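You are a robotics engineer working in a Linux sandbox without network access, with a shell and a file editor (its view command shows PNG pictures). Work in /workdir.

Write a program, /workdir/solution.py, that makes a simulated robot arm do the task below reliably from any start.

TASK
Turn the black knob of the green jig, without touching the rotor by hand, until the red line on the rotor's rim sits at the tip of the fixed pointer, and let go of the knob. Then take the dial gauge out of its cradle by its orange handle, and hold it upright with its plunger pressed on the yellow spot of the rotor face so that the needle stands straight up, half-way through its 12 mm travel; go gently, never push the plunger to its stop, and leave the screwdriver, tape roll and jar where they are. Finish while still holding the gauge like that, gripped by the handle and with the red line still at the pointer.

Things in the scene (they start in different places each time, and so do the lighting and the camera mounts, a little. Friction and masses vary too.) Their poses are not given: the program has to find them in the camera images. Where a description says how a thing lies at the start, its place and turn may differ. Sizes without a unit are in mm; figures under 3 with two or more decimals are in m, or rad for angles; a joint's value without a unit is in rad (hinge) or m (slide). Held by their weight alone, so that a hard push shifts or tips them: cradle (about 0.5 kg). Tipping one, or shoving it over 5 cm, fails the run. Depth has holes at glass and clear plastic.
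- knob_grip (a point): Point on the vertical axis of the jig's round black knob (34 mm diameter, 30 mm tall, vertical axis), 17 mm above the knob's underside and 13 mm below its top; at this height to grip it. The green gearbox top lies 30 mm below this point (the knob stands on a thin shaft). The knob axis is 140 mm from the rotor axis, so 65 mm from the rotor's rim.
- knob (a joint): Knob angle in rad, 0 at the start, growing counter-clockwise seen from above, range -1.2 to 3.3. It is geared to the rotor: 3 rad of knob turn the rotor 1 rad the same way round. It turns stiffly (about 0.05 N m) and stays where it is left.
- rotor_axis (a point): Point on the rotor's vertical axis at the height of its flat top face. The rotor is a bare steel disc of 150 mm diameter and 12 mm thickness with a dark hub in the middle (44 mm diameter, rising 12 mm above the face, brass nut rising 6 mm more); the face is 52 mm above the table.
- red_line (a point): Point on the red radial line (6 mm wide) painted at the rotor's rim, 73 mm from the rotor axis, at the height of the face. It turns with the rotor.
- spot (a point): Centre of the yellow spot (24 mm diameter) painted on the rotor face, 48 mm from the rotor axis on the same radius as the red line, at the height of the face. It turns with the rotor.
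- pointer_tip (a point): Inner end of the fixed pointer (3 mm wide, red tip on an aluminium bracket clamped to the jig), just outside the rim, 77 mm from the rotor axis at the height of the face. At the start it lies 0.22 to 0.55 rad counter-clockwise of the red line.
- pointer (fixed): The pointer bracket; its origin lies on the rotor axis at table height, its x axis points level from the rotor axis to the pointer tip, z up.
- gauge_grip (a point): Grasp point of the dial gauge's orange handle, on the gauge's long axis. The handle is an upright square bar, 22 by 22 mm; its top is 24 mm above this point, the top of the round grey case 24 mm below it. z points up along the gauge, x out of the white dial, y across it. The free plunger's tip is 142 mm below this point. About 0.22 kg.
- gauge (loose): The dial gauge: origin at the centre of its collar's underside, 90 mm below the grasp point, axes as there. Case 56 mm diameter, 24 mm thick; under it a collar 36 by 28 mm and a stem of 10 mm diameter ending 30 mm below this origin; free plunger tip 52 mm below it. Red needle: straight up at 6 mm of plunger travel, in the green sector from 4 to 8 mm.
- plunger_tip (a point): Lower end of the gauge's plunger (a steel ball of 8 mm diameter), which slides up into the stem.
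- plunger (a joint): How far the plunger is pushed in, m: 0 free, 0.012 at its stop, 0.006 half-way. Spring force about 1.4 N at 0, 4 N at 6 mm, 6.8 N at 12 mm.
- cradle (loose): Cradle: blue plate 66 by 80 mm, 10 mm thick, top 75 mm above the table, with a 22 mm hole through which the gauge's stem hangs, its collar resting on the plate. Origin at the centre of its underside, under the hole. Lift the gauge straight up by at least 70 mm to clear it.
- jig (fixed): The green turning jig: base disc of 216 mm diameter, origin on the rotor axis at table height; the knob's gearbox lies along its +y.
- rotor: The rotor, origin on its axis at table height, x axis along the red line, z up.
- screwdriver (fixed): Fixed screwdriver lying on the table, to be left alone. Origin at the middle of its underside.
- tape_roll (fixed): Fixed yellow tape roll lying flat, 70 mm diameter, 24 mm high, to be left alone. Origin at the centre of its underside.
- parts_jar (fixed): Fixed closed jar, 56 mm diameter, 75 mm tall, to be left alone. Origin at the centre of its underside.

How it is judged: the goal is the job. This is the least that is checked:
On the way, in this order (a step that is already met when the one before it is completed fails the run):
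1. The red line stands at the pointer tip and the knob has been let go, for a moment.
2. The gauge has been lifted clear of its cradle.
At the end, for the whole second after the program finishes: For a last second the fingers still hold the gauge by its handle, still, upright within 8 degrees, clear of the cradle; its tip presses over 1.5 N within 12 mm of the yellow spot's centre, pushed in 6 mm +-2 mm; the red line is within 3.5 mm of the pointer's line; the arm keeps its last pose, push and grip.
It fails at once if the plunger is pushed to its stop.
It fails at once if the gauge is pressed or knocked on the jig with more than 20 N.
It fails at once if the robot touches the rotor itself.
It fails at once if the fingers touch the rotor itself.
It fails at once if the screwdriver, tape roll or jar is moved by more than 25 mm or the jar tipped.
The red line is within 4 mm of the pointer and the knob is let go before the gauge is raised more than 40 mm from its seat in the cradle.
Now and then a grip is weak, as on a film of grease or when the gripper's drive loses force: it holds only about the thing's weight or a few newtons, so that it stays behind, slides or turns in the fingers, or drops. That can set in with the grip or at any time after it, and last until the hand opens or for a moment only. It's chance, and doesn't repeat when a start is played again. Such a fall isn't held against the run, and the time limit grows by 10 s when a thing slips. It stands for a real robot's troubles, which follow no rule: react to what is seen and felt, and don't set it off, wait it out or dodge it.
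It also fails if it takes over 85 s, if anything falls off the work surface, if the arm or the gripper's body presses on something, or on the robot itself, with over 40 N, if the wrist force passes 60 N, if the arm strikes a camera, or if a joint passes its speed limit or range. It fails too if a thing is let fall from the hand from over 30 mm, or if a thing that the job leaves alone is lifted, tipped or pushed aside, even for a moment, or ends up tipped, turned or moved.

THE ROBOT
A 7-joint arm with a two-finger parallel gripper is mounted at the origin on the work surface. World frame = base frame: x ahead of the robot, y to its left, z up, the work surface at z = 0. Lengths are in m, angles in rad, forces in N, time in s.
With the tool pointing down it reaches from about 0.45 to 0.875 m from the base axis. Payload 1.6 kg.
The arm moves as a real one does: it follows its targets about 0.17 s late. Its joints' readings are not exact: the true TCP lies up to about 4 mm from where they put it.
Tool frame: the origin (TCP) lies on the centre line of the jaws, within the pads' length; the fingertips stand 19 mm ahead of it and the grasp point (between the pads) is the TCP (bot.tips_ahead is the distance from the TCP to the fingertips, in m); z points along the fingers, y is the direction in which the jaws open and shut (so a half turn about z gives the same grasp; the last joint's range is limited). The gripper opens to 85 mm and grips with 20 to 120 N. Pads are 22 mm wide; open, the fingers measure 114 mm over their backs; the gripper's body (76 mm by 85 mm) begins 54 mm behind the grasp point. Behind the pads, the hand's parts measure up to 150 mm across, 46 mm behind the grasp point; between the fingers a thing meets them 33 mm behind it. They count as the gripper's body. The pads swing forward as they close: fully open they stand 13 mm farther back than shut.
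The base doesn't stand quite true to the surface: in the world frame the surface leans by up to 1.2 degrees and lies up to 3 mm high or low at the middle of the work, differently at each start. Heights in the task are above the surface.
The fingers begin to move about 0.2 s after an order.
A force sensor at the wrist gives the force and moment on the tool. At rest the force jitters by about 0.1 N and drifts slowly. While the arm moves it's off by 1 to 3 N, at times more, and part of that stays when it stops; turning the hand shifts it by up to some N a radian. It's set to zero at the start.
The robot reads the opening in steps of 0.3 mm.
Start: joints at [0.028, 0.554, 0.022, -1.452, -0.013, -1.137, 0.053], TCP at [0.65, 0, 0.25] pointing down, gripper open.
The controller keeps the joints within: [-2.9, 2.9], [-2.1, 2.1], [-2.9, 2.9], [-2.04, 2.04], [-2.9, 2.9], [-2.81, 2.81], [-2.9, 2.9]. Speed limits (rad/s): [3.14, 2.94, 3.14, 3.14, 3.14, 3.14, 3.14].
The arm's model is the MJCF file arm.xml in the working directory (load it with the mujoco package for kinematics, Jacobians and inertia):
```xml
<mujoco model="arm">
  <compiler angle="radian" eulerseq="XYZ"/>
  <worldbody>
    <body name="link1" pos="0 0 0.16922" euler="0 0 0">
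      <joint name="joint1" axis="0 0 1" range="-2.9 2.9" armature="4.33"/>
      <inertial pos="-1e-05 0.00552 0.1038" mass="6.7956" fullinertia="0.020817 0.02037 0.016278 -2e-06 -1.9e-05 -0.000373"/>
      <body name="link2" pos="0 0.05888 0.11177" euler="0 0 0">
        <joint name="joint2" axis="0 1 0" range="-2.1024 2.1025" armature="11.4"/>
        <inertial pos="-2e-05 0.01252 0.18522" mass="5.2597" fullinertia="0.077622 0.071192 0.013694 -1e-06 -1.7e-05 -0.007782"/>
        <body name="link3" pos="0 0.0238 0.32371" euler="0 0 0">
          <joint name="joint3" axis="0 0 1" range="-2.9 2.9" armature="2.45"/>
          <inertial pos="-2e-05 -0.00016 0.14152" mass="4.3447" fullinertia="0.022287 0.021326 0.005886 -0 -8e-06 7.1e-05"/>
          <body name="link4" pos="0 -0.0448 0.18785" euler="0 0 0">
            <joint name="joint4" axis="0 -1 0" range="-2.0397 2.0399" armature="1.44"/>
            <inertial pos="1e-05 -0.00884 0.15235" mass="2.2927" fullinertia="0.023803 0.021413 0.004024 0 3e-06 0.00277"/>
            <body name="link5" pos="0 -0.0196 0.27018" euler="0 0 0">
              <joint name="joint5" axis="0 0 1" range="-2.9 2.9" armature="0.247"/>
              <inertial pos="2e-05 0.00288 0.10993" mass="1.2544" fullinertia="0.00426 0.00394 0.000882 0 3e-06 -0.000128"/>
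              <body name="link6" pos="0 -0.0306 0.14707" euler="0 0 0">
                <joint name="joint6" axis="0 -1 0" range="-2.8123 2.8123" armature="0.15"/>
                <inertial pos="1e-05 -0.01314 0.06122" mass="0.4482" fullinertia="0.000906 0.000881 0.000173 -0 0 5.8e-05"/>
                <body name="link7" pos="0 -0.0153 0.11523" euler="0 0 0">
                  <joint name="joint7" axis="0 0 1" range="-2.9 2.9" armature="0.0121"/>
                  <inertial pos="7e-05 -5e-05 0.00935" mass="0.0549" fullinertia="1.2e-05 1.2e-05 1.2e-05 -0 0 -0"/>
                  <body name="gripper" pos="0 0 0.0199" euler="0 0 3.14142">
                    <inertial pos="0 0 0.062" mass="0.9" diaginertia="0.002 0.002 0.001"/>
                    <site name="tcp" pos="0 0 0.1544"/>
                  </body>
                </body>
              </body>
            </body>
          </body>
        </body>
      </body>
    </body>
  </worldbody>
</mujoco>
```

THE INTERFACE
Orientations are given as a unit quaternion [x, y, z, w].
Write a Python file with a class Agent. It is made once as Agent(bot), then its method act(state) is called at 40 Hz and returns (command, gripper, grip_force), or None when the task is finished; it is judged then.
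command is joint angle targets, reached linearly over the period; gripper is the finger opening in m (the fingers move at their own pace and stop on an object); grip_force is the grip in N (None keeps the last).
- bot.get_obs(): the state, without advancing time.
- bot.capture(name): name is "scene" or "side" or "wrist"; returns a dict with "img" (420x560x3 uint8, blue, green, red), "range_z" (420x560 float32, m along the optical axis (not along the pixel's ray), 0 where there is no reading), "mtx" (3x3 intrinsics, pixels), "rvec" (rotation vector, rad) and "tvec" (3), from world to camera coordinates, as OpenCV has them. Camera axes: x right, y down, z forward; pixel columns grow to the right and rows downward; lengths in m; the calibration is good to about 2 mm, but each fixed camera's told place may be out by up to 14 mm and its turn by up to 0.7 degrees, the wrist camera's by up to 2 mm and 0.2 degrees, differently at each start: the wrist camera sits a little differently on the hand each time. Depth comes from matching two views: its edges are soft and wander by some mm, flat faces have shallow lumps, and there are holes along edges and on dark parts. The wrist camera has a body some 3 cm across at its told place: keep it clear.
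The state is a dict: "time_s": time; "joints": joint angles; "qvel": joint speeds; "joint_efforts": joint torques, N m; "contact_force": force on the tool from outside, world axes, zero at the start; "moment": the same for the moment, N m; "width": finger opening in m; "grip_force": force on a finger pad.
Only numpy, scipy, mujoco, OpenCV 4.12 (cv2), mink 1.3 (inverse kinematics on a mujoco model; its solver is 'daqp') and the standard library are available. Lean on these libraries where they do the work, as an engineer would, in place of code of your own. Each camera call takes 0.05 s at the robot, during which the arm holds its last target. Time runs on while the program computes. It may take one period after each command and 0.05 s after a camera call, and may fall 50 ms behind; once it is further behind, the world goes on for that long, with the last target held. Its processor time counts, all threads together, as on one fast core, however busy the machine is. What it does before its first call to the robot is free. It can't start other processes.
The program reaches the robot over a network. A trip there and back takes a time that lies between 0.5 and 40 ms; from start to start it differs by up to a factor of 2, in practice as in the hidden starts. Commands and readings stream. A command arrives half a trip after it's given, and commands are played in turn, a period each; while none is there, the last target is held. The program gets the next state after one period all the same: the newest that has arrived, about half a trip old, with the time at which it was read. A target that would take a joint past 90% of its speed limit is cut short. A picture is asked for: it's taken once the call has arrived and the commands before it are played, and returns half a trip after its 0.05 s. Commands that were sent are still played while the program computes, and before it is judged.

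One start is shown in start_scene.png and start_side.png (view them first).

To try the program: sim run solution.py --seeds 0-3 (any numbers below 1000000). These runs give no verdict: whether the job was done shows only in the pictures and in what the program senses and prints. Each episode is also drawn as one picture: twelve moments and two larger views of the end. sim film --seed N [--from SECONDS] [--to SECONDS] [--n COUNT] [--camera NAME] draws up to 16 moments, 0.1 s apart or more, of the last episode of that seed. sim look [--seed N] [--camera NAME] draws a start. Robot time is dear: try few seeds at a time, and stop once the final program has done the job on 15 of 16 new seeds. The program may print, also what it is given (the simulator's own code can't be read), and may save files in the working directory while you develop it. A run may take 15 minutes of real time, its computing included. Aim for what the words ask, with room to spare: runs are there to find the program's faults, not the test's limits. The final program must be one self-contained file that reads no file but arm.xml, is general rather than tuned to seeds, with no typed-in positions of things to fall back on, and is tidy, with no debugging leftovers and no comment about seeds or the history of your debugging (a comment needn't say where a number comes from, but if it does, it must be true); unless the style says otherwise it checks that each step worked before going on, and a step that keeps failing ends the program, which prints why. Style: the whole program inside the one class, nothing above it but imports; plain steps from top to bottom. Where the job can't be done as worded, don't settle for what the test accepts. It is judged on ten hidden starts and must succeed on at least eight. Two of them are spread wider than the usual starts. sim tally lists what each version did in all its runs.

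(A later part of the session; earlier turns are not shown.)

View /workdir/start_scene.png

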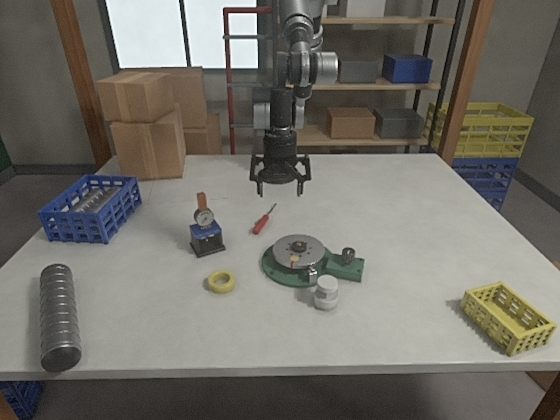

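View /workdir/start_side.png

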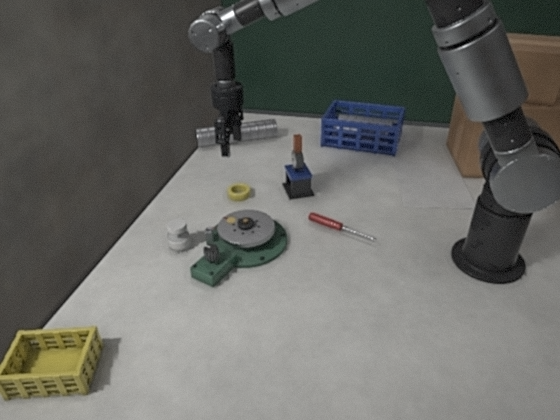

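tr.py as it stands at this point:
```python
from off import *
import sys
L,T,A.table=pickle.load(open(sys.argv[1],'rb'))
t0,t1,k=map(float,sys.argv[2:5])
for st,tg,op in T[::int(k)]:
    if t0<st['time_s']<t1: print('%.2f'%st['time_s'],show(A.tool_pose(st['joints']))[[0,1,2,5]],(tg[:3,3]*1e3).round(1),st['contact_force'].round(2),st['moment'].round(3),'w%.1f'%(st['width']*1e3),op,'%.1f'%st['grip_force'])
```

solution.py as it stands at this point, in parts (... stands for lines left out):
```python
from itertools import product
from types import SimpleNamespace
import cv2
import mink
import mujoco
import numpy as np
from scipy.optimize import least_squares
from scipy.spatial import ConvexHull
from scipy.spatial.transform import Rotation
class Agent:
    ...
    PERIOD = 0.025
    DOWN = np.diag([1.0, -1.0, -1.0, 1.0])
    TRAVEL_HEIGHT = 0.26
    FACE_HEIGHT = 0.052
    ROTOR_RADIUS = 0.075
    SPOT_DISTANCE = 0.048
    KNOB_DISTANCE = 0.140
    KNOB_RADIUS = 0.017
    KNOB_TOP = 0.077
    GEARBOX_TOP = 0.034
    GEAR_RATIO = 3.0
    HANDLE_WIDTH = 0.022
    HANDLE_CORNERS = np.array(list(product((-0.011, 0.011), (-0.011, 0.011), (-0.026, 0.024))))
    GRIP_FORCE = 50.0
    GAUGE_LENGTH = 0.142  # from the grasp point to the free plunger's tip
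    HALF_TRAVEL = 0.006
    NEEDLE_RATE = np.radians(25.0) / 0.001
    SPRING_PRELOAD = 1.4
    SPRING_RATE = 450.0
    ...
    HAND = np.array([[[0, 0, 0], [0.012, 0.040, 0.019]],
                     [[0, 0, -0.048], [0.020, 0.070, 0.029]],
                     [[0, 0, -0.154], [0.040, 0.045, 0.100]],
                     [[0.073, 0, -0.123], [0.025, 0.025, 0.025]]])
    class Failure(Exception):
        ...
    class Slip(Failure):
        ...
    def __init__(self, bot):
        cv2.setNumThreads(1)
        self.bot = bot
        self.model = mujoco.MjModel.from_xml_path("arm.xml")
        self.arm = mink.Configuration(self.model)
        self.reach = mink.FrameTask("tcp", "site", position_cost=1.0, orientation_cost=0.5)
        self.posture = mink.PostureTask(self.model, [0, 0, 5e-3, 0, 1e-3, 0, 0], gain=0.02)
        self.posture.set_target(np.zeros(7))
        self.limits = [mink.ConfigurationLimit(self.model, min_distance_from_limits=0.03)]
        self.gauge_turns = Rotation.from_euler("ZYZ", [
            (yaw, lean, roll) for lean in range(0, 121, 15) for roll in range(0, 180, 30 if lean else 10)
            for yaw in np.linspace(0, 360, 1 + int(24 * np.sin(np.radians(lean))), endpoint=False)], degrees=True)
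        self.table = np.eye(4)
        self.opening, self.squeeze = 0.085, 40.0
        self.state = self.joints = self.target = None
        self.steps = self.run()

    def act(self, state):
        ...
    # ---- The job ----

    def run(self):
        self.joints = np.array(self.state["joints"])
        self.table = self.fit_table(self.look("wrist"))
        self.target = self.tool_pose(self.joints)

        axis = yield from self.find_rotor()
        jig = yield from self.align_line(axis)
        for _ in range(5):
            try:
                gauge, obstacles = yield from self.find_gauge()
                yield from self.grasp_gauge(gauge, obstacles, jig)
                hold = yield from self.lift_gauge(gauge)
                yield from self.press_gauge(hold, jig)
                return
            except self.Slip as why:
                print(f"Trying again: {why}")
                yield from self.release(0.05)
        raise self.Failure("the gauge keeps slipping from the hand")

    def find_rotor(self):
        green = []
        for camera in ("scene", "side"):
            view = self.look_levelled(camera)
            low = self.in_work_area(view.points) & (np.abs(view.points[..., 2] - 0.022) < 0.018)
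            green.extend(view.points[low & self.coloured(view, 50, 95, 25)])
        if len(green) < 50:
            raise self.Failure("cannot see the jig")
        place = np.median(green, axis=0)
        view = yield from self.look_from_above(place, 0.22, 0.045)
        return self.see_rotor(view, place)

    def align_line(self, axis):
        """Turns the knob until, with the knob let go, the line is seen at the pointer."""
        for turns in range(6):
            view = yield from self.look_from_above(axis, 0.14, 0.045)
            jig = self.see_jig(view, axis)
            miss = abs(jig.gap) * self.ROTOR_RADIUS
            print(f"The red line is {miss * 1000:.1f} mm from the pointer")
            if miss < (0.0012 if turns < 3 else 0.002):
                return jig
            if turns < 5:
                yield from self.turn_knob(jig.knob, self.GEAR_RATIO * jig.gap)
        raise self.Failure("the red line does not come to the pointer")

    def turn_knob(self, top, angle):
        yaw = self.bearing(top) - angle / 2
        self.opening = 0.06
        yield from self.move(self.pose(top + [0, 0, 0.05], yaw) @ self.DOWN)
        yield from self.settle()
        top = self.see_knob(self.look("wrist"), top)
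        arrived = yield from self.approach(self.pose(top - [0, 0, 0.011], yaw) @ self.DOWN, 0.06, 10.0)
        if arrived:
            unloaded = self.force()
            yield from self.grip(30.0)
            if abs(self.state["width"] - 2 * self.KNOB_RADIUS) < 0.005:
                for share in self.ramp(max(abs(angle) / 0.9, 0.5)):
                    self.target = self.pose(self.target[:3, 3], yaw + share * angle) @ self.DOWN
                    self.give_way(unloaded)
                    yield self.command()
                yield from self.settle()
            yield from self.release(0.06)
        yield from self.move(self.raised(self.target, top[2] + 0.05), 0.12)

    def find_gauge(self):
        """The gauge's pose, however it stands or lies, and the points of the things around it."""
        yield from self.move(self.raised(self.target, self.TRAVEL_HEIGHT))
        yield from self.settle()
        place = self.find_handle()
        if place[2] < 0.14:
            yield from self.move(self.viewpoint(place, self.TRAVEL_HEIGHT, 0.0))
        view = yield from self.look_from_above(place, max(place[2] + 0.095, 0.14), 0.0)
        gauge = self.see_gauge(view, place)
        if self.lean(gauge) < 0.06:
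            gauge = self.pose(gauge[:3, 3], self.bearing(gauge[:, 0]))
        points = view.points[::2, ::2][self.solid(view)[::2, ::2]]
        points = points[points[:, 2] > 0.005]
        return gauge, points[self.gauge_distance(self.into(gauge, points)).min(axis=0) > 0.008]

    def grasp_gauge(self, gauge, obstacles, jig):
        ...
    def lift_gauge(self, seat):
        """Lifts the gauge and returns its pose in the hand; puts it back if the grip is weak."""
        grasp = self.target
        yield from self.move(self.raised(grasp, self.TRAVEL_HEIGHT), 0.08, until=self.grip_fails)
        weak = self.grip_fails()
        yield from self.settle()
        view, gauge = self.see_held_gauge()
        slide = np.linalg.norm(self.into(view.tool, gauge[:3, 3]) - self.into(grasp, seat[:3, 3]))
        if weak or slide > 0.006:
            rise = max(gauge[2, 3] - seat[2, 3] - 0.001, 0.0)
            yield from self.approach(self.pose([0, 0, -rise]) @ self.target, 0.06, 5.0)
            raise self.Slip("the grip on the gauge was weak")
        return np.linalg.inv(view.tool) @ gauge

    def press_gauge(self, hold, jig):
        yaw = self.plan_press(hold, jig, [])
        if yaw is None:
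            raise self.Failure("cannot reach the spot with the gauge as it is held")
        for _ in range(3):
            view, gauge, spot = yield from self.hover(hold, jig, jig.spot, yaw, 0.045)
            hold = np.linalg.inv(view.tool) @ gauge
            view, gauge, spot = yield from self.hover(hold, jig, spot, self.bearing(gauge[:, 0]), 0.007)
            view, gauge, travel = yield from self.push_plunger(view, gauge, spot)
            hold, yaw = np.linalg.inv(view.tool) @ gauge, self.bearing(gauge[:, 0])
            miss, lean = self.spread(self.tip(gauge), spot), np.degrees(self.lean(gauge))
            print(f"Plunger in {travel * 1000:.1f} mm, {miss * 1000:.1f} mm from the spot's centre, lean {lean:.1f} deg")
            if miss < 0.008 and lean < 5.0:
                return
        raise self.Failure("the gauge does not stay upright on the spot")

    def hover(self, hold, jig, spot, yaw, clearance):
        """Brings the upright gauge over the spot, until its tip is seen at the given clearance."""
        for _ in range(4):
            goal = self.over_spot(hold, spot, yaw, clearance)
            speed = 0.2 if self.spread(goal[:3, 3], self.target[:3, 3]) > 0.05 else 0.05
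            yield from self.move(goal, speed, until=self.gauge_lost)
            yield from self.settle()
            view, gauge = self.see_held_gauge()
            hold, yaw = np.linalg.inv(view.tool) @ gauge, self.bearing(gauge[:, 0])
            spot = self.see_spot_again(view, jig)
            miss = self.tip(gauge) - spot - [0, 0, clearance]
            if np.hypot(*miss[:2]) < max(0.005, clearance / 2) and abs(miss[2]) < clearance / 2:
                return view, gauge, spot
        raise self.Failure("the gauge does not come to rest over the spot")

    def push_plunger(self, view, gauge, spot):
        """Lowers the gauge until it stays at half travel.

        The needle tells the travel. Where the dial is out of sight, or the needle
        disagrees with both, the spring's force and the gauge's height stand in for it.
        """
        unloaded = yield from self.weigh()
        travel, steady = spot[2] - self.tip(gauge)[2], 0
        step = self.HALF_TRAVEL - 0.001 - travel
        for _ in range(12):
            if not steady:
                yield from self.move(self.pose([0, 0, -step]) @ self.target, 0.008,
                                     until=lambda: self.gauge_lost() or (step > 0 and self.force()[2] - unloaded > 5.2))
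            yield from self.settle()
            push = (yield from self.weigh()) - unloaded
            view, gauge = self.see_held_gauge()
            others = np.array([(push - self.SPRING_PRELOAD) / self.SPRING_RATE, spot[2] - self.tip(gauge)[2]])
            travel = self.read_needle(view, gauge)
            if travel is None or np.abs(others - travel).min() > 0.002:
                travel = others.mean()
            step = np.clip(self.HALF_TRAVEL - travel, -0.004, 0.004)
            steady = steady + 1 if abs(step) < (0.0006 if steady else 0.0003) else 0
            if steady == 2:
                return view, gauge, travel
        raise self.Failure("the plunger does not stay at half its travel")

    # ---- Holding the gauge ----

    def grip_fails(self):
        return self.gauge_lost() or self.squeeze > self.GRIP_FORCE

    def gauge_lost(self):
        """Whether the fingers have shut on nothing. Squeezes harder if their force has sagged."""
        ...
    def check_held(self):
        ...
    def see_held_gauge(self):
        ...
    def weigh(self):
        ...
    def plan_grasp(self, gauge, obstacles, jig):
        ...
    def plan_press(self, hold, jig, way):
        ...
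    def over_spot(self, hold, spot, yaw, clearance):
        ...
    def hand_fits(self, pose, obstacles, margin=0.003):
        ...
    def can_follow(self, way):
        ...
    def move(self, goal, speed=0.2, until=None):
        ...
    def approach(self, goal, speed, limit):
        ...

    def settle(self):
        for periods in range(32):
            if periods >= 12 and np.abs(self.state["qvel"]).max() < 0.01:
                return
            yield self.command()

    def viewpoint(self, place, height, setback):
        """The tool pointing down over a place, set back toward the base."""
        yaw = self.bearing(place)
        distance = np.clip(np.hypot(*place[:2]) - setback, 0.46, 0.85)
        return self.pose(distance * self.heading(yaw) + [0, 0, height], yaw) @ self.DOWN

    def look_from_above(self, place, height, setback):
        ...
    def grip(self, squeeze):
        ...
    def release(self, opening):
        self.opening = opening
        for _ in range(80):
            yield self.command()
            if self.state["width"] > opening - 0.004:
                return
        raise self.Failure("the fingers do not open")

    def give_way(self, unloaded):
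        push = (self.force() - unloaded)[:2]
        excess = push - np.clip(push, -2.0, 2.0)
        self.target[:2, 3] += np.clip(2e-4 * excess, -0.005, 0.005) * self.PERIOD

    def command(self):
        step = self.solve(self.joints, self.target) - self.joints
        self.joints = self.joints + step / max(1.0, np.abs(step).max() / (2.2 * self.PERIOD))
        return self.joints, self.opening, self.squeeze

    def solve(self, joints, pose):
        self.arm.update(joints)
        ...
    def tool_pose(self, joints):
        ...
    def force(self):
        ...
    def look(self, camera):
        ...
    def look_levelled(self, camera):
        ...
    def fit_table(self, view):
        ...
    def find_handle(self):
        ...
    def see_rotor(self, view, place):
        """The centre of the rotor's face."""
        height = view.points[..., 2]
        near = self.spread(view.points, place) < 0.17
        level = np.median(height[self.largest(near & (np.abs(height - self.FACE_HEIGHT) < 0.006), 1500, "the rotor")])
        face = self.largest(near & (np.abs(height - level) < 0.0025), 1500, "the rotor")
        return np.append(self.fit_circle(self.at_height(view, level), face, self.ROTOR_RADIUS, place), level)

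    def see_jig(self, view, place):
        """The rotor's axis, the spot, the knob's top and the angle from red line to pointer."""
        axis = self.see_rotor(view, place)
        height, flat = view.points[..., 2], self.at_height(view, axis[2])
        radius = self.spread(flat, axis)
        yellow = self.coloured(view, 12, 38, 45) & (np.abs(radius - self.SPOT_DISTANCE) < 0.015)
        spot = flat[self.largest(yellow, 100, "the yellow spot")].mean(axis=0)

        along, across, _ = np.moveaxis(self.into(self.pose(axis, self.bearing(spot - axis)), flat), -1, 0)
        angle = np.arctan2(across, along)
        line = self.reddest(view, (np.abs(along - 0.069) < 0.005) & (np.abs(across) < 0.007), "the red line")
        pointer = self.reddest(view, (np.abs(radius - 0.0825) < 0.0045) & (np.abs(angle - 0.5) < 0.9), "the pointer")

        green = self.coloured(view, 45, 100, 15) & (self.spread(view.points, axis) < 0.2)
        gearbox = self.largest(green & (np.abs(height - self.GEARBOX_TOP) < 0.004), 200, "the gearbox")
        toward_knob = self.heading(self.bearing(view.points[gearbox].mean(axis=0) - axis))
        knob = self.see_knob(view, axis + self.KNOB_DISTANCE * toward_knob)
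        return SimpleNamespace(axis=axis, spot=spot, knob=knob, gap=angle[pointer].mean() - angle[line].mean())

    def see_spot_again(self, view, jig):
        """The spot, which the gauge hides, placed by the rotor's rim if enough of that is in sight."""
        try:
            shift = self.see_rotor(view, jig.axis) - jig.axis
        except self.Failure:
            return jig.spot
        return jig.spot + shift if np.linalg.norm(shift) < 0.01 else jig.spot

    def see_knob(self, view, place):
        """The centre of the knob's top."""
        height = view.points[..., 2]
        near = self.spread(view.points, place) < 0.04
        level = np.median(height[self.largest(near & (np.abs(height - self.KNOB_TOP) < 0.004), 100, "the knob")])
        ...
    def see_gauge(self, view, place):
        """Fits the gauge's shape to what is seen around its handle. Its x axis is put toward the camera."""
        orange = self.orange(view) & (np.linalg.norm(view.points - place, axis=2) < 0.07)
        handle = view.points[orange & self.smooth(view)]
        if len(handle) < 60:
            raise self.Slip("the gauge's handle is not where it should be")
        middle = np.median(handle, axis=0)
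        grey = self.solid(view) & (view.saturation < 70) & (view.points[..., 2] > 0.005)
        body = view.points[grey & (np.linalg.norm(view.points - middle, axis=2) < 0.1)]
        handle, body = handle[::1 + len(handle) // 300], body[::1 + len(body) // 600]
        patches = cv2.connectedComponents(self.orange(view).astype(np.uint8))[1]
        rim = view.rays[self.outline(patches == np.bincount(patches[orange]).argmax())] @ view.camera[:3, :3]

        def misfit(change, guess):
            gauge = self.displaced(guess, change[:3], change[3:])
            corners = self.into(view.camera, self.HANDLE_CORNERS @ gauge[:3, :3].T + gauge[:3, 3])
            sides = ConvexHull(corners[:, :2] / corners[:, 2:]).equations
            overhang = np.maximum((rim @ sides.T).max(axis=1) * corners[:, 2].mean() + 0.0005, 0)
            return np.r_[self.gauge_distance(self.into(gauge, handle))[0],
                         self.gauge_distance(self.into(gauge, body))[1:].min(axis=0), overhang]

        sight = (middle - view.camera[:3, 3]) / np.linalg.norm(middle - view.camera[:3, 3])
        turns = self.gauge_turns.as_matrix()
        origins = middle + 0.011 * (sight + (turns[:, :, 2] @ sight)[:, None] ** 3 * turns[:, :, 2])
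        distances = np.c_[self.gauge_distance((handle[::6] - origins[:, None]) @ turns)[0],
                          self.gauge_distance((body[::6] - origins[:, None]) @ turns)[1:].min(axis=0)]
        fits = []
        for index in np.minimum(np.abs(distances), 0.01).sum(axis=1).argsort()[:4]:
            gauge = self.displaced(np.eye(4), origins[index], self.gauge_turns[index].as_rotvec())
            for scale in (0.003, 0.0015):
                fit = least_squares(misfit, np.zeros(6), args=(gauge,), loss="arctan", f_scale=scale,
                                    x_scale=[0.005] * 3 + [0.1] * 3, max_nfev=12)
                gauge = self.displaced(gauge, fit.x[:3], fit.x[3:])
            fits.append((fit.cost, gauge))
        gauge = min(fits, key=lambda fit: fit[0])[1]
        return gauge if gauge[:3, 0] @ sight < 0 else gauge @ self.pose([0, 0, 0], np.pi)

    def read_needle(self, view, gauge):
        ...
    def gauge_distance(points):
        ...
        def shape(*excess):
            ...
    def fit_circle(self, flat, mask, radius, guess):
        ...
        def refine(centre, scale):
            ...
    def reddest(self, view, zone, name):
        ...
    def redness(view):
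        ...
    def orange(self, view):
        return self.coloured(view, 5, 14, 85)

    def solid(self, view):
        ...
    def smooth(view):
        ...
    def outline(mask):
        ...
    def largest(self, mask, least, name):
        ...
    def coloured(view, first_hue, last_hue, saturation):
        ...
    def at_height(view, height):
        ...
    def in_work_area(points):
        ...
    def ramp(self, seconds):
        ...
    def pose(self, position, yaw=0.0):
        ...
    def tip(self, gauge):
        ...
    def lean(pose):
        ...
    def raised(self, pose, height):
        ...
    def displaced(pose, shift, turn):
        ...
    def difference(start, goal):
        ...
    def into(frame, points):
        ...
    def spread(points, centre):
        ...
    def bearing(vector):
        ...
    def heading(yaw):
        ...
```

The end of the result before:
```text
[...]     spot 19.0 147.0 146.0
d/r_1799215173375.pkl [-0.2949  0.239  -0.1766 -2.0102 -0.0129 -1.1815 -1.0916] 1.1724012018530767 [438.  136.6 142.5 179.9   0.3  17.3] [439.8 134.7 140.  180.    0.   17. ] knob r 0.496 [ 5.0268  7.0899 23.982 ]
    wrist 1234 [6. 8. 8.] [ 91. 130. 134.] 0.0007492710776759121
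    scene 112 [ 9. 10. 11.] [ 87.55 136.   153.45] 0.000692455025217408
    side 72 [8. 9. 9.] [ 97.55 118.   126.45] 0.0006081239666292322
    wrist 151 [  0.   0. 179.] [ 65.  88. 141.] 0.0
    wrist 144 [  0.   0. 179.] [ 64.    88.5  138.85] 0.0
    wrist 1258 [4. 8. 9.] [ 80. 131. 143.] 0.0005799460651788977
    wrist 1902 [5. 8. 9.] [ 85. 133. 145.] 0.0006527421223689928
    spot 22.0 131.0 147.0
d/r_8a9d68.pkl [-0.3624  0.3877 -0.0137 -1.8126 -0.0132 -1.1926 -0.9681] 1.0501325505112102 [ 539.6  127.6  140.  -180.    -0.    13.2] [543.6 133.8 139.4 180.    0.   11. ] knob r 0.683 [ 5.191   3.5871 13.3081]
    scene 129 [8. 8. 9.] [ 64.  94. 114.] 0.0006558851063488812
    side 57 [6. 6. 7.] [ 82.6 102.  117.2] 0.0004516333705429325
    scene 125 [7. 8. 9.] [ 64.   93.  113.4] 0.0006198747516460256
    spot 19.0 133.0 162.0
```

```bash
cd /workdir; cp solution.py v2.py; cat > ed.py <<'E'
s=open('v2.py').read()
def between(a,b,new):
    global s
    i=s.index(a);j=s.index(b,i);s=s[:i]+new+s[j:]
def rep(a,b):
    global s
    assert s.count(a)==1,a
    s=s.replace(a,b)
rep("orientation_cost=0.5","orientation_cost=0.1");rep("from_limits=0.03","from_limits=0.015")
rep('''        axis = yield from self.find_rotor()
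        jig = yield from self.align_line(axis)''','''        axis, yaw = yield from self.find_jig()
        jig = yield from self.align_line(axis, yaw)''')
rep('''                yield from self.press_gauge(hold, jig)
''','''                view = yield from self.press_gauge(hold, jig)
                self.check_line(view, jig)
''')
rep('''    def find_rotor(self):
''','''    def find_jig(self):
        """The centre of the rotor's face and the jig's yaw."""
''')
between("        view = yield from self.look_from_above(place, 0.22","            miss = abs(jig.gap)",'''        view = yield from self.look_from(self.viewpoint(place, 0.24, 0.045))
        axis = self.see_rotor(view, place)
        return axis, self.see_gearbox(view, axis) - np.pi / 2

    def survey_jig(self, axis, yaw):
        """Looks closely at the jig, from other angles if something is hidden or lost in glare."""
        twist = np.clip((yaw - self.bearing(axis) + np.pi) % (2 * np.pi) - np.pi, -2.0, 2.0)
        for height, setback, extra in ((0.14, 0.045, 0.0), (0.16, 0.03, 0.5), (0.18, 0.07, -0.3)):
            view = yield from self.look_from(self.viewpoint(axis, height, setback, twist + extra))
            try:
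                return self.see_jig(view, axis)
            except self.Failure as why:
                print(f"Looking again: {why}")
        raise self.Failure("cannot make out the jig")

    def align_line(self, axis, yaw):
        """Turns the knob until, with the knob let go, the line is seen at the pointer."""
        for turns in range(6):
            jig = yield from self.survey_jig(axis, yaw)
''')
rep("self.look_from_above(place, max(place[2] + 0.095, 0.14), 0.0)","self.look_from(self.viewpoint(place, max(place[2] + 0.095, 0.14)))")
rep("self.viewpoint(place, self.TRAVEL_HEIGHT, 0.0)","self.viewpoint(place, self.TRAVEL_HEIGHT)")
between("    def viewpoint","        yield from self.settle()\n        return self.look(",'''    def viewpoint(self, place, height, setback=0.0, twist=0.0):
        """The tool over a place, set back from it; near the base it leans in to spare the elbow."""
        yaw = self.bearing(place) + twist
        pose = self.raised(self.pose(place - setback * self.heading(yaw), yaw), height) @ self.DOWN
        distance = np.hypot(*pose[:2, 3])
        lean = 3.5 * (np.clip(distance, 0.495, 0.85) - distance)
        return self.displaced(pose, np.zeros(3), lean * self.heading(self.bearing(place) + np.pi / 2))

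    def look_from(self, pose):
        self.opening = 0.085
        yield from self.move(pose)
''')
between("            rise = max(gauge","            raise self.Slip(\"the grip on",'''            yield from self.put_back(gauge, seat)
''')
rep("    def press_gauge(self, hold, jig):\n",'''    def put_back(self, gauge, seat):
        x, y, _ = self.tip(seat) - self.tip(gauge)
        if np.hypot(x, y) > 0.004 and self.lean(seat) < 0.1:
            yield from self.move(self.pose([x, y, 0]) @ self.target, 0.05)
        rise = min(gauge[2, 3] - seat[2, 3], self.tip(gauge)[2] - self.tip(seat)[2]) - 0.001
        if rise > 0:
            yield from self.approach(self.pose([0, 0, -rise]) @ self.target, 0.06, 5.0)

    def press_gauge(self, hold, jig):
        """Carries the gauge to the spot and presses it half-way in; returns the last picture."""
''')
rep('''                return
        raise self.Failure("the gauge does not stay upright on the spot")
''','''                return view
        raise self.Failure("the gauge does not stay upright on the spot")
''')
between("        travel, steady = spot[2]","            push = (yield from",'''        step = self.tip(gauge)[2] - spot[2] + self.HALF_TRAVEL - 0.001
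        push, steady = 0.0, 0
        for _ in range(12):
            if not steady:
                yield from self.approach(self.pose([0, 0, -step]) @ self.target, 0.008, max(5.0 - push, 1.0))
''')
rep("    # ---- Holding the gauge",'''    def check_line(self, view, jig):
        spot = self.see_spot_again(view, jig)
        try:
            miss = abs(self.see_gap(view, jig.axis + spot - jig.spot, spot)) * self.ROTOR_RADIUS
        except self.Failure:
            print("Done; the gauge hides the red line, which was last seen at the pointer")
            return
        if miss > 0.003:
            raise self.Failure(f"the red line has moved {miss * 1000:.1f} mm from the pointer")
        print(f"Done; the red line is {miss * 1000:.1f} mm from the pointer")

    # ---- Holding the gauge''')
between("    def give_way","    def command",'''    def give_way(self, unloaded):
        """Creeps away from any force beyond the sensor's own error."""
        push = self.force() - unloaded
        speed = np.clip(2e-4 * (push - np.clip(push, -2.5, 2.5)), -0.005, 0.005)
        self.target = self.pose(speed * self.PERIOD) @ self.target

''')
between("    def see_jig","    def see_spot_again",'''    def see_jig(self, view, place):
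        """The rotor's axis, the spot, the knob's top and the angle from red line to pointer."""
        axis = self.see_rotor(view, place)
        flat = self.at_height(view, axis[2])
        yellow = self.coloured(view, 12, 38, 45) & (np.abs(self.spread(flat, axis) - self.SPOT_DISTANCE) < 0.015)
        spot = flat[self.largest(yellow, 100, "the yellow spot")].mean(axis=0)
        knob = self.see_knob(view, axis + self.KNOB_DISTANCE * self.heading(self.see_gearbox(view, axis)))
        if max(abs(self.spread(spot, axis) - self.SPOT_DISTANCE), abs(self.spread(knob, axis) - self.KNOB_DISTANCE)) > 0.006:
            raise self.Failure("the spot and the knob are not at their distances from the rotor's axis")
        return SimpleNamespace(axis=axis, spot=spot, knob=knob, gap=self.see_gap(view, axis, spot))

    def see_gap(self, view, axis, spot):
        """The angle from the red line to the pointer, counter-clockwise."""
        along, across, _ = np.moveaxis(self.into(self.pose(axis, self.bearing(spot - axis)), self.at_height(view, axis[2])), -1, 0)
        radius, angle = np.hypot(along, across), np.arctan2(across, along)
        free = ~(view.points[..., 2] > axis[2] + 0.02) & (view.value > 25)
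        line = self.reddest(view, free & (np.abs(along - 0.069) < 0.005) & (np.abs(across) < 0.007), "the red line")
        pointer = self.reddest(view, free & (np.abs(radius - 0.0825) < 0.0045) & (np.abs(angle - 0.5) < 0.9), "the pointer")
        return angle[pointer].mean() - angle[line].mean()

    def see_gearbox(self, view, axis):
        """The bearing of the knob's gearbox from the rotor's axis."""
        green = self.coloured(view, 45, 100, 15) & (self.spread(view.points, axis) < 0.2)
        top = self.largest(green & (np.abs(view.points[..., 2] - self.GEARBOX_TOP) < 0.004), 100, "the gearbox")
        return self.bearing(view.points[top].mean(axis=0) - axis)

''')
rep("self.coloured(view, 5, 14, 85)","self.coloured(view, 5, 15, 78)")
rep('''raise self.Slip("the gauge's handle is not where it should be")''','''raise self.Failure("cannot see the gauge's handle from close by")''')
open('solution.py','w').write(s)
E
python ed.py; cat > drop.txt <<'E'
_B2=Agent
class Agent(_B2):
    dropped=0
    def command(self):
        q,o,f=super().command()
        if self.dropped<14 and o==0 and self.target[2,3]>.2 and self.target[1,3]>-0.09:
            self.dropped+=1; o=0.03
        return q,o,f
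    def plan_grasp(self,g,o,j):
        print('   t%.1f gauge'%self.state['time_s'],g[:3,3],'z',g[:3,2],'x',g[:3,0]); return super().plan_grasp(g,o,j)
E
cat solution.py tail.txt drop.txt > devdrop.py; sim run devdrop.py --seeds 7-8
```

```text
seed 7: ran (29.27 s, 0.76 s of it while the program computed)
  peaks (forces smoothed over 0.04 s; joint_speed as a share of its limit): {'wrist_N': 18.08, 'joint_speed': 0.51}
  printed:
    The red line is 66.3 mm from the pointer
    The red line is 0.6 mm from the pointer
       t18.0 gauge [ 0.6153 -0.2811  0.165 ] z [0. 0. 1.] x [ 0.9745 -0.2245  0.    ]
       t22.2 hold [-0.  1. -5.] [0.2 0.2 0.3] 55
    Trying again: the gauge is not between the fingers
       t27.6 gauge [0.5256 0.1517 0.025 ] z [-0.4376  0.8971 -0.0615] x [0.8982 0.4393 0.0173]
    Stopped: there is no free grasp of the gauge's handle
    d/r_a78141.pkl 27.6
seed 8: ran (43.09 s, 1.94 s of it while the program computed)
  peaks (forces smoothed over 0.04 s; joint_speed as a share of its limit): {'wrist_N': 17.73, 'joint_speed': 0.67}
  printed:
    The red line is 55.3 mm from the pointer
    The red line is 0.6 mm from the pointer
       t15.4 gauge [ 0.4049 -0.2508  0.165 ] z [0. 0. 1.] x [ 0.9657 -0.2596  0.    ]
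       t19.6 hold [-0.3  1.1 -0.2] [-0.4 -0.3  0. ] 52
    Trying again: the gauge is not between the fingers
       t25.4 gauge [0.7324 0.1621 0.0161] z [ 0.919   0.3235 -0.2253] x [ 0.333  -0.9429  0.0046]
       t31.9 hold [ -1.4   1.2 -10.4] [69.8 70.3 69.2] 51
       t35.0 hold [ -1.    1.2 -10.2] [69.5 69.9 70.1] 51
       t36.3 hold [ -1.1   1.1 -10.2] [69.3 70.1 69.2] 51
       t38.8 hold [ -1.2   1.3 -10.2] [69.9 69.9 69.5] 51
       t38.8 needle 1.38 force,geom [2.53 5.25]
       t40.0 hold [ -1.2   1.2 -10.2] [69.7 69.9 69.3] 51
       t40.0 needle 7.97 force,geom [6.   9.24]
       t41.1 hold [ -1.1   1.3 -10.2] [69.7 69.8 69.5] 51
       t41.1 needle 1.88 force,geom [4.4  7.45]
       t41.5 hold [ -1.1   1.2 -10.2] [69.5 69.8 69.2] 51
       t41.5 needle None force,geom [4.09 7.44]
    Plunger in 5.8 mm, 1.4 mm from the spot's centre, lean 0.6 deg
    Done; the gauge hides the red line, which was last seen at the pointer
    d/r_cbadcf.pkl 41.5
seed 7 drawn, picture: /workdir/pics/film_13_7.png
seed 8 drawn, picture: /workdir/pics/film_13_8.png
2 run
```

View /workdir/pics/film_13_7.png

View /workdir/pics/film_13_8.png

```bash
cd /workdir; python tr.py d/r_a78141.pkl 19.9 22.3 3;python tr.py d/r_a78141.pkl 6 12 14; python tr.py d/r_cbadcf.pkl 36 42 8
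```

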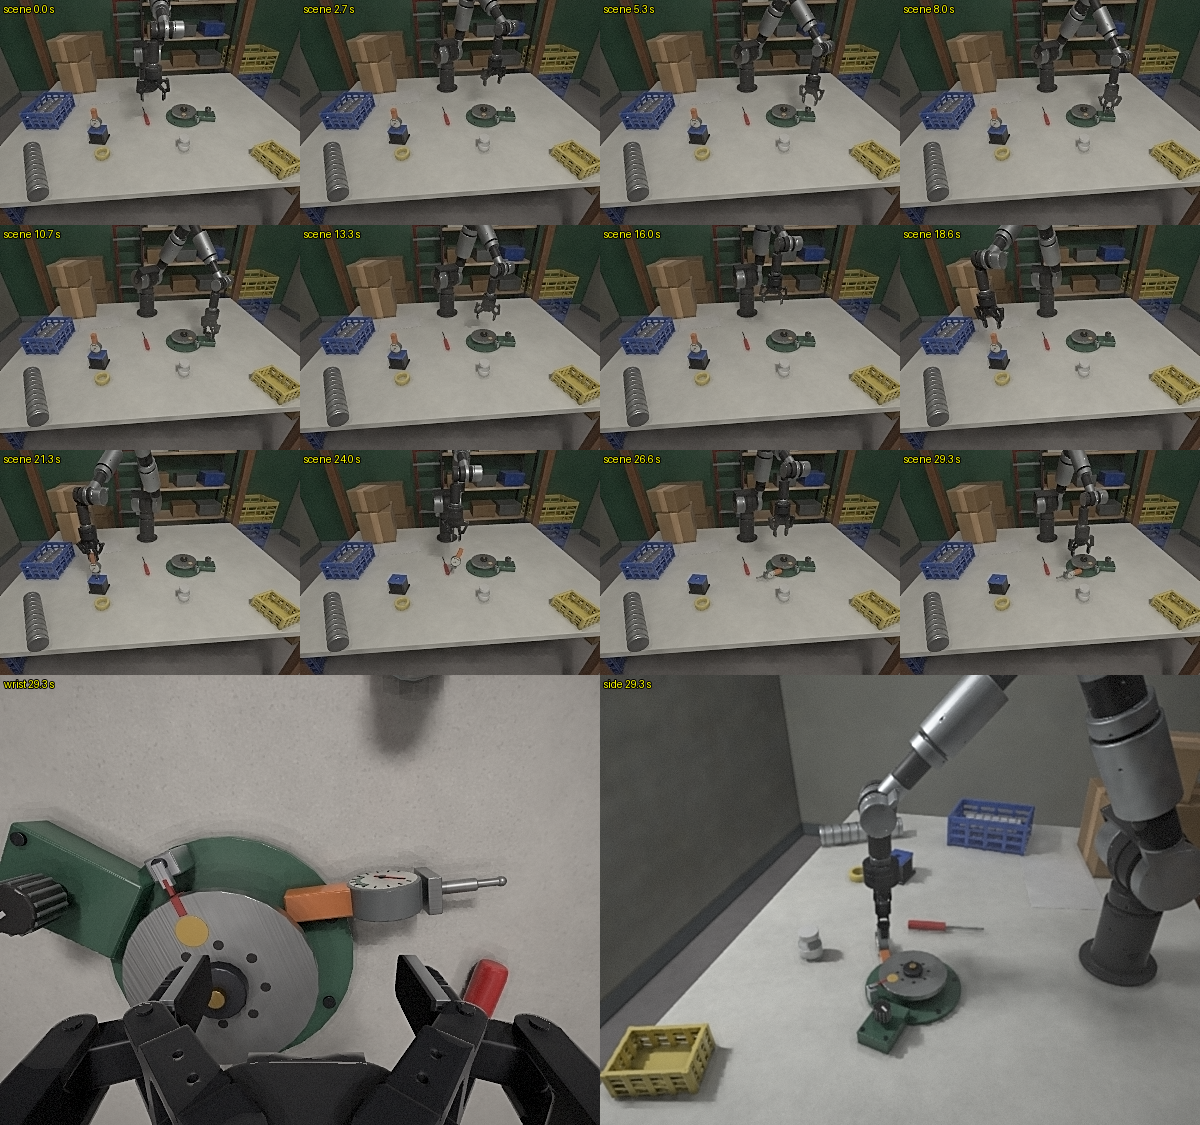

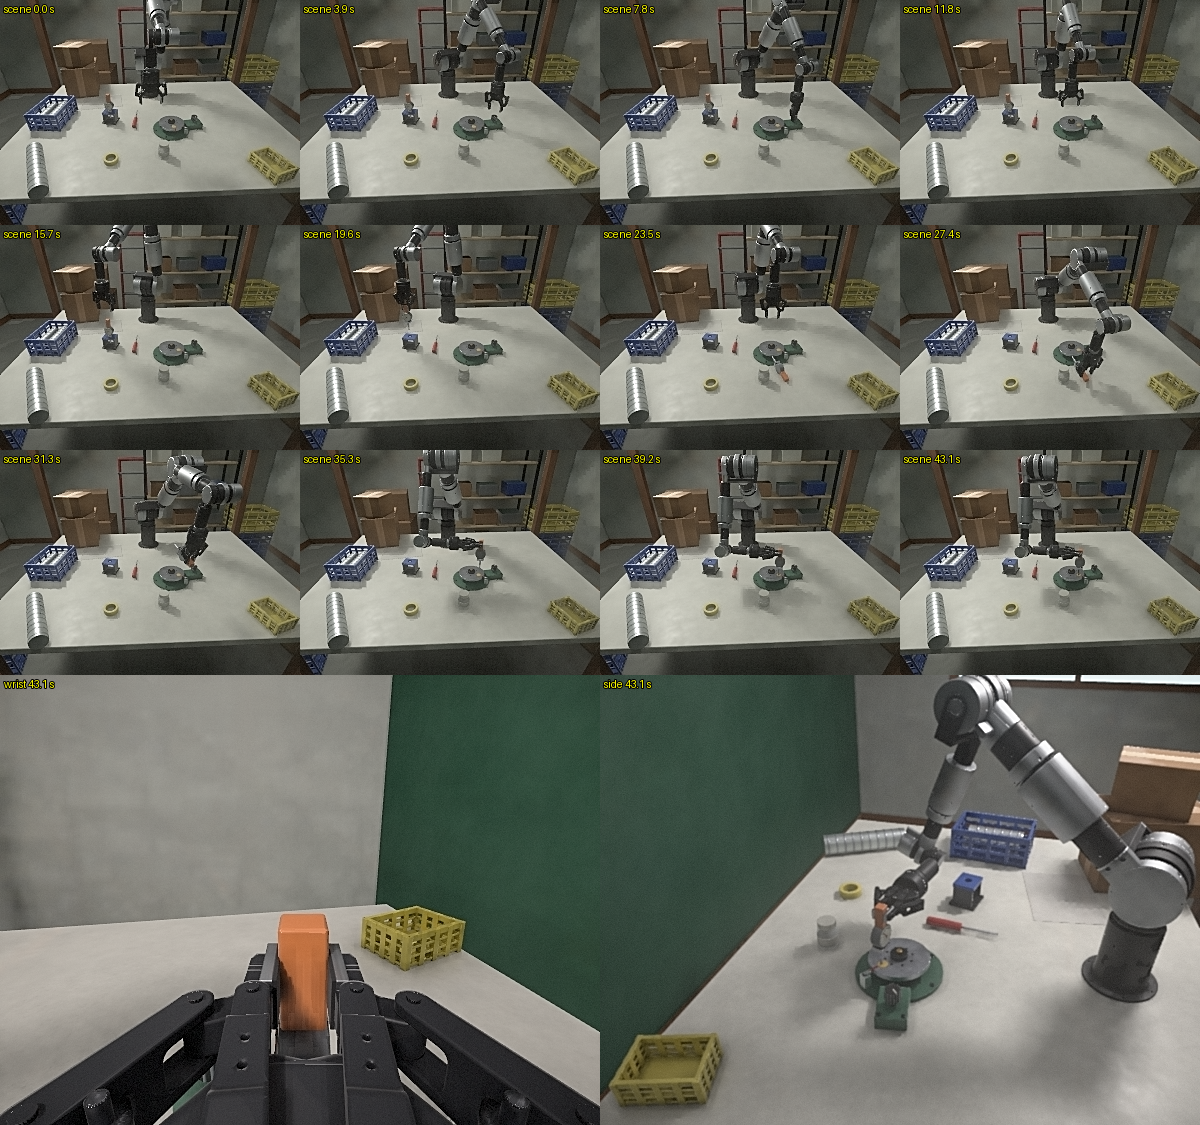

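```text
19.92 [ 615.4 -281.2  165.5  -13. ] [ 615.3 -281.1  165. ] [ 0.07 -0.21 -0.07] [-0.02   0.006 -0.004] w50.1 0.05 0.0
19.99 [ 615.4 -281.2  165.4  -13. ] [ 615.3 -281.1  165. ] [-0.03 -0.18  0.08] [-0.018  0.024  0.003] w50.1 0.05 0.0
20.07 [ 615.4 -281.2  165.4  -13. ] [ 615.3 -281.1  165. ] [ 0.24 -0.39 -0.03] [-0.021 -0.002  0.007] w50.1 0.0 0.0
20.14 [ 615.4 -281.2  165.4  -13. ] [ 615.3 -281.1  165. ] [ 0.01 -0.2   0.05] [-0.017  0.002 -0.018] w50.1 0.0 0.0
20.22 [ 615.4 -281.2  165.3  -13. ] [ 615.3 -281.1  165. ] [ 0.3  -0.08  0.08] [-0.022  0.004 -0.008] w50.1 0.0 0.0
20.29 [ 615.4 -281.2  165.2  -13. ] [ 615.3 -281.1  165. ] [ 0.17 -0.18 -0.18] [-0.009  0.018  0.009] w40.3 0.0 0.0
20.37 [ 615.4 -281.2  165.1  -13. ] [ 615.3 -281.1  165. ] [ 0.5  -0.22 -0.11] [-0.011  0.002 -0.006] w29.2 0.0 0.0
20.44 [ 615.4 -281.2  165.1  -13. ] [ 615.3 -281.1  165.1] [-0.96 -0.08  4.66] [ 0.002  0.114 -0.   ] w21.4 0.0 52.1
20.52 [ 615.4 -281.2  165.1  -13. ] [ 615.3 -281.1  165.1] [-0.06  0.15  4.62] [ 0.181 -0.01   0.013] w21.4 0.0 52.1
20.59 [ 615.4 -281.2  165.1  -13. ] [ 615.3 -281.1  165.1] [-0.16  0.08  4.21] [ 0.167  0.009 -0.004] w21.4 0.0 52.1
20.67 [ 615.4 -281.2  165.1  -13. ] [ 615.3 -281.1  165.1] [-0.05 -0.08  4.4 ] [0.148 0.017 0.002] w21.4 0.0 52.1
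20.74 [ 615.4 -281.2  165.2  -13. ] [ 615.3 -281.1  165.6] [-0.23 -0.15  4.44] [0.146 0.027 0.018] w21.4 0.0 52.1
20.82 [ 615.4 -281.2  165.1  -13. ] [ 615.3 -281.1  167.5] [-0.2   0.07  4.52] [0.169 0.026 0.005] w21.4 0.0 52.1
20.89 [ 615.4 -281.2  165.2  -13. ] [ 615.3 -281.1  171.3] [ 0.06 -0.16  4.11] [ 0.131 -0.011 -0.008] w21.4 0.0 52.1
20.97 [ 614.7 -280.9  165.3  -13. ] [ 615.3 -281.1  177.2] [ 0.09 -0.13 -2.55] [-0.02  -0.015  0.004] w21.4 0.0 51.1
21.04 [ 613.7 -280.4  167.4  -13. ] [ 615.3 -281.1  185. ] [-0.32 -0.61 -3.85] [-0.006  0.041 -0.009] w21.4 0.0 51.1
21.12 [ 614.1 -280.4  172.8  -13. ] [ 615.3 -281.1  194.6] [ 0.12 -0.22 -3.26] [-0.026  0.005  0.004] w21.4 0.0 51.1
21.19 [ 614.8 -280.5  180.8  -12.9] [ 615.3 -281.1  205.2] [ 0.36 -0.2  -2.82] [-0.021 -0.004 -0.005] w21.4 0.0 51.1
21.27 [ 615.2 -280.4  190.3  -12.9] [ 615.3 -281.1  216.3] [ 0.22 -0.27 -3.56] [-0.01  -0.005 -0.001] w21.4 0.0 51.1
21.34 [ 615.6 -280.3  200.9  -12.9] [ 615.3 -281.1  227.1] [ 0.04  0.26 -3.  ] [-0.042  0.003 -0.02 ] w21.4 0.0 51.1
21.42 [ 615.9 -280.1  211.9  -12.9] [ 615.3 -281.1  237.1] [-0.13 -0.14 -2.32] [-0.025  0.004 -0.003] w21.4 0.0 51.1
21.49 [ 616.1 -279.9  222.7  -12.9] [ 615.3 -281.1  245.6] [-0.94 -0.36 -2.02] [-0.01   0.013  0.005] w21.4 0.0 51.2
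21.57 [ 616.1 -280.1  232.9  -12.9] [ 615.3 -281.1  252.1] [-0.09 -0.04 -3.27] [-0.002  0.014 -0.002] w21.4 0.0 51.2
21.64 [ 615.9 -280.5  241.8  -12.9] [ 615.3 -281.1  256.6] [-0.08 -0.25 -3.03] [-0.024  0.022 -0.015] w21.4 0.0 51.2
21.72 [ 615.8 -280.8  248.9  -12.9] [ 615.3 -281.1  259.1] [ 0.03 -1.08 -2.45] [-0.016  0.006 -0.012] w21.4 0.0 51.2
21.79 [ 615.6 -281.   254.   -13. ] [ 615.3 -281.1  259.9] [ 0.39 -0.74 -2.41] [-0.019  0.012 -0.002] w21.4 0.0 51.2
21.87 [ 615.5 -281.1  257.2  -13. ] [ 615.3 -281.1  260. ] [ 0.39 -0.4  -2.17] [-0.025 -0.011 -0.   ] w21.4 0.0 51.2
21.94 [ 615.4 -281.1  258.7  -13. ] [ 615.3 -281.1  260. ] [ 0.24 -0.18 -2.13] [-0.027 -0.007 -0.016] w21.7 0.0 21.0
22.02 [ 615.2 -281.1  259.2  -13. ] [ 615.3 -281.1  260. ] [ 0.   -0.23 -2.29] [-0.016  0.032 -0.008] w21.4 0.0 54.6
22.09 [ 615.2 -281.1  259.3  -13. ] [ 615.3 -281.1  260. ] [ 0.31 -0.23 -2.8 ] [-0.018  0.009 -0.003] w21.4 0.0 54.6
22.17 [ 615.2 -281.1  259.4  -13. ] [ 615.3 -281.1  260. ] [ 0.27 -0.43 -2.87] [-0.031  0.013 -0.012] w21.4 0.0 54.6
6.32 [477.8 342.4  66.9 -40.6] [477.7 342.3  66.5] [ 0.02 -1.08  0.41] [-0.029 -0.006 -0.023] w60.1 0.0 0.0
6.67 [476.8 341.4  66.6 -40.6] [477.6 342.2  66.9] [-3.48 -5.73 17.44] [-0.844  0.675 -0.024] w33.2 0.0 31.5
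7.02 [476.8 341.4  66.7 -40.6] [477.6 342.1  67.6] [-2.17 -5.31  9.18] [-0.777  0.439 -0.022] w33.2 0.0 30.7
7.37 [476.8 341.4  66.8 -37.4] [477.6 342.   67.8] [ 0.57 -4.42  1.59] [-0.704 -0.073 -0.081] w33.2 0.0 30.0
7.72 [476.8 341.4  66.8 -24.2] [477.6 341.9  67.8] [ 1.49 -4.63  0.57] [-0.744 -0.236 -0.086] w33.2 0.0 29.8
8.07 [476.8 341.4  66.8   0.2] [477.6 341.9  67.8] [ 0.74 -3.51  0.9 ] [-0.727 -0.271 -0.081] w33.2 0.0 29.8
8.42 [476.8 341.5  66.8  32.1] [477.6 341.9  67.8] [ 0.15 -2.21  0.29] [-0.702 -0.319 -0.047] w33.2 0.0 29.7
8.77 [476.8 341.6  66.8  64.7] [477.6 341.9  67.8] [-0.74 -3.98  0.9 ] [-0.657 -0.359 -0.056] w33.2 0.0 29.7
9.12 [476.8 341.7  66.8  91.2] [477.6 341.9  67.8] [-2.15 -2.59  0.12] [-0.427 -0.204 -0.041] w33.2 0.0 29.7
9.47 [476.7 341.6  66.8 106.6] [477.6 341.9  67.8] [-1.93 -1.33 -3.12] [-0.114 -0.382 -0.046] w33.2 0.0 30.0
9.82 [476.7 341.6  66.9 111.2] [477.6 341.9  67.6] [-2.36 -1.34 -8.74] [-0.097 -0.276 -0.035] w33.2 0.0 30.6
10.17 [476.7 341.6  66.9 111.5] [477.6 341.9  67.6] [ -2.83  -1.24 -14.06] [-0.075 -0.165 -0.045] w33.2 0.06 31.1
10.52 [478.8 342.7  68.3 111.5] [477.6 341.9  67.7] [-2.5   0.76  0.21] [0.008 0.074 0.014] w57.5 0.06 0.0
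10.87 [476.6 341.1  86.1 111.4] [477.6 341.9 121.3] [-2.78  0.23 -0.49] [0.002 0.081 0.018] w60.1 0.06 0.0
11.22 [477.8 342.  127.4 111.4] [477.1 341.  127.6] [-2.99 -0.02 -0.22] [-0.007  0.064  0.006] w60.1 0.085 0.0
11.57 [474.9 337.8 126.8 106.9] [470.8 330.4 128.6] [-2.75 -0.16 -0.64] [0.005 0.06  0.027] w84.9 0.085 0.0
11.92 [463.8 321.4 128.6  89.8] [456.  305.6 131.1] [-1.65  0.89  0.66] [0.035 0.049 0.014] w84.9 0.085 0.0
36.01 [546.7 149.5 205.1 -35.9] [546.7 149.5 202.4] [ 4.41  1.29 -5.98] [-1.146  0.189 -0.022] w20.9 0.0 51.2
36.21 [546.7 149.5 202.8 -34.3] [546.7 149.5 202.4] [ 4.34  1.67 -5.83] [-1.098  0.171 -0.022] w20.9 0.0 51.2
36.63 [546.7 149.4 202.6 -33.3] [546.7 149.5 202.4] [ 4.4   1.49 -5.95] [-1.091  0.171 -0.021] w20.9 0.0 51.2
36.83 [546.7 149.4 202.6 -33.1] [546.7 149.5 202.4] [ 4.41  1.51 -6.02] [-1.085  0.166 -0.025] w20.9 0.0 51.2
37.03 [546.7 149.5 202.3 -32.8] [546.7 149.5 201.6] [ 4.29  1.32 -5.66] [-1.101  0.154 -0.017] w20.9 0.0 51.2
37.23 [546.7 149.5 201.4 -32.5] [546.7 149.5 199.7] [ 4.11  0.84 -5.81] [-1.091  0.174 -0.022] w20.9 0.0 51.2
37.43 [546.6 149.5 199.3 -31.9] [546.7 149.5 196.9] [ 4.44  1.23 -6.22] [-1.095  0.16  -0.017] w20.9 0.0 51.2
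37.63 [546.7 149.5 196.5 -31.8] [546.7 149.5 194. ] [ 4.14  0.84 -6.36] [-1.097  0.176 -0.031] w20.9 0.0 51.2
37.83 [546.6 149.5 193.6 -31.2] [546.7 149.5 191.7] [ 3.99  1.25 -5.95] [-1.098  0.166 -0.016] w20.9 0.0 51.2
38.03 [546.6 149.7 191.8 -34. ] [546.7 149.5 190.5] [ 4.11  0.85 -3.95] [-0.831  0.103 -0.016] w20.9 0.0 51.2
38.23 [546.6 149.8 190.8 -35.2] [546.7 149.5 190.3] [ 4.4   0.48 -3.64] [-0.772  0.091 -0.017] w20.9 0.0 51.2
38.43 [546.6 149.8 190.6 -35.7] [546.7 149.5 190.3] [ 4.47  0.7  -3.3 ] [-0.755  0.062 -0.036] w20.9 0.0 51.2
38.63 [546.6 149.8 190.5 -34.7] [546.7 149.5 190.3] [ 4.44  0.67 -3.14] [-0.743  0.072 -0.028] w20.9 0.0 51.2
39.04 [546.6 149.6 190.4 -34.4] [546.7 149.5 190.1] [ 4.17  1.06 -3.33] [-0.652  0.092  0.04 ] w20.9 0.0 51.2
39.24 [546.6 149.6 189.9 -34.7] [546.7 149.5 187.8] [ 4.1   1.03 -3.32] [-0.622  0.044 -0.025] w20.9 0.0 51.2
39.44 [546.7 149.6 187.7 -35.2] [546.7 149.5 186.3] [ 4.4   0.86 -2.57] [-0.474  0.018  0.005] w20.9 0.0 51.2
39.64 [546.6 149.5 186.5 -35.1] [546.7 149.5 186.3] [ 4.05  0.78 -1.9 ] [-0.366 -0.023 -0.022] w20.9 0.0 51.2
39.84 [546.6 149.5 186.4 -34.2] [546.7 149.5 186.3] [ 3.94  0.92 -1.68] [-0.33   0.013  0.02 ] w20.9 0.0 51.2
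40.24 [546.7 149.5 186.3 -33.4] [546.7 149.5 186.4] [ 4.    1.07 -1.7 ] [-0.307  0.02   0.042] w20.9 0.0 51.2
40.44 [546.7 149.5 186.3 -33.3] [546.7 149.5 187.9] [ 4.1   1.1  -1.78] [-0.316  0.016  0.051] w20.9 0.0 51.2
40.64 [546.8 149.5 187.2 -32. ] [546.7 149.5 188.3] [ 3.83  1.21 -1.93] [-0.353  0.07   0.098] w20.9 0.0 51.1
40.84 [546.9 149.4 188.  -32.4] [546.7 149.5 188.3] [ 3.71  1.36 -2.43] [-0.399  0.114  0.121] w20.9 0.0 51.1
41.04 [546.7 149.5 188.1 -32.2] [546.7 149.5 188.3] [ 4.3   1.2  -2.55] [-0.445  0.023  0.009] w20.9 0.0 51.2
41.48 [546.6 149.5 188.2 -32.1] [546.7 149.5 188.3] [ 4.76  1.28 -2.69] [-0.484 -0.025 -0.038] w20.9 0.0 51.2
```

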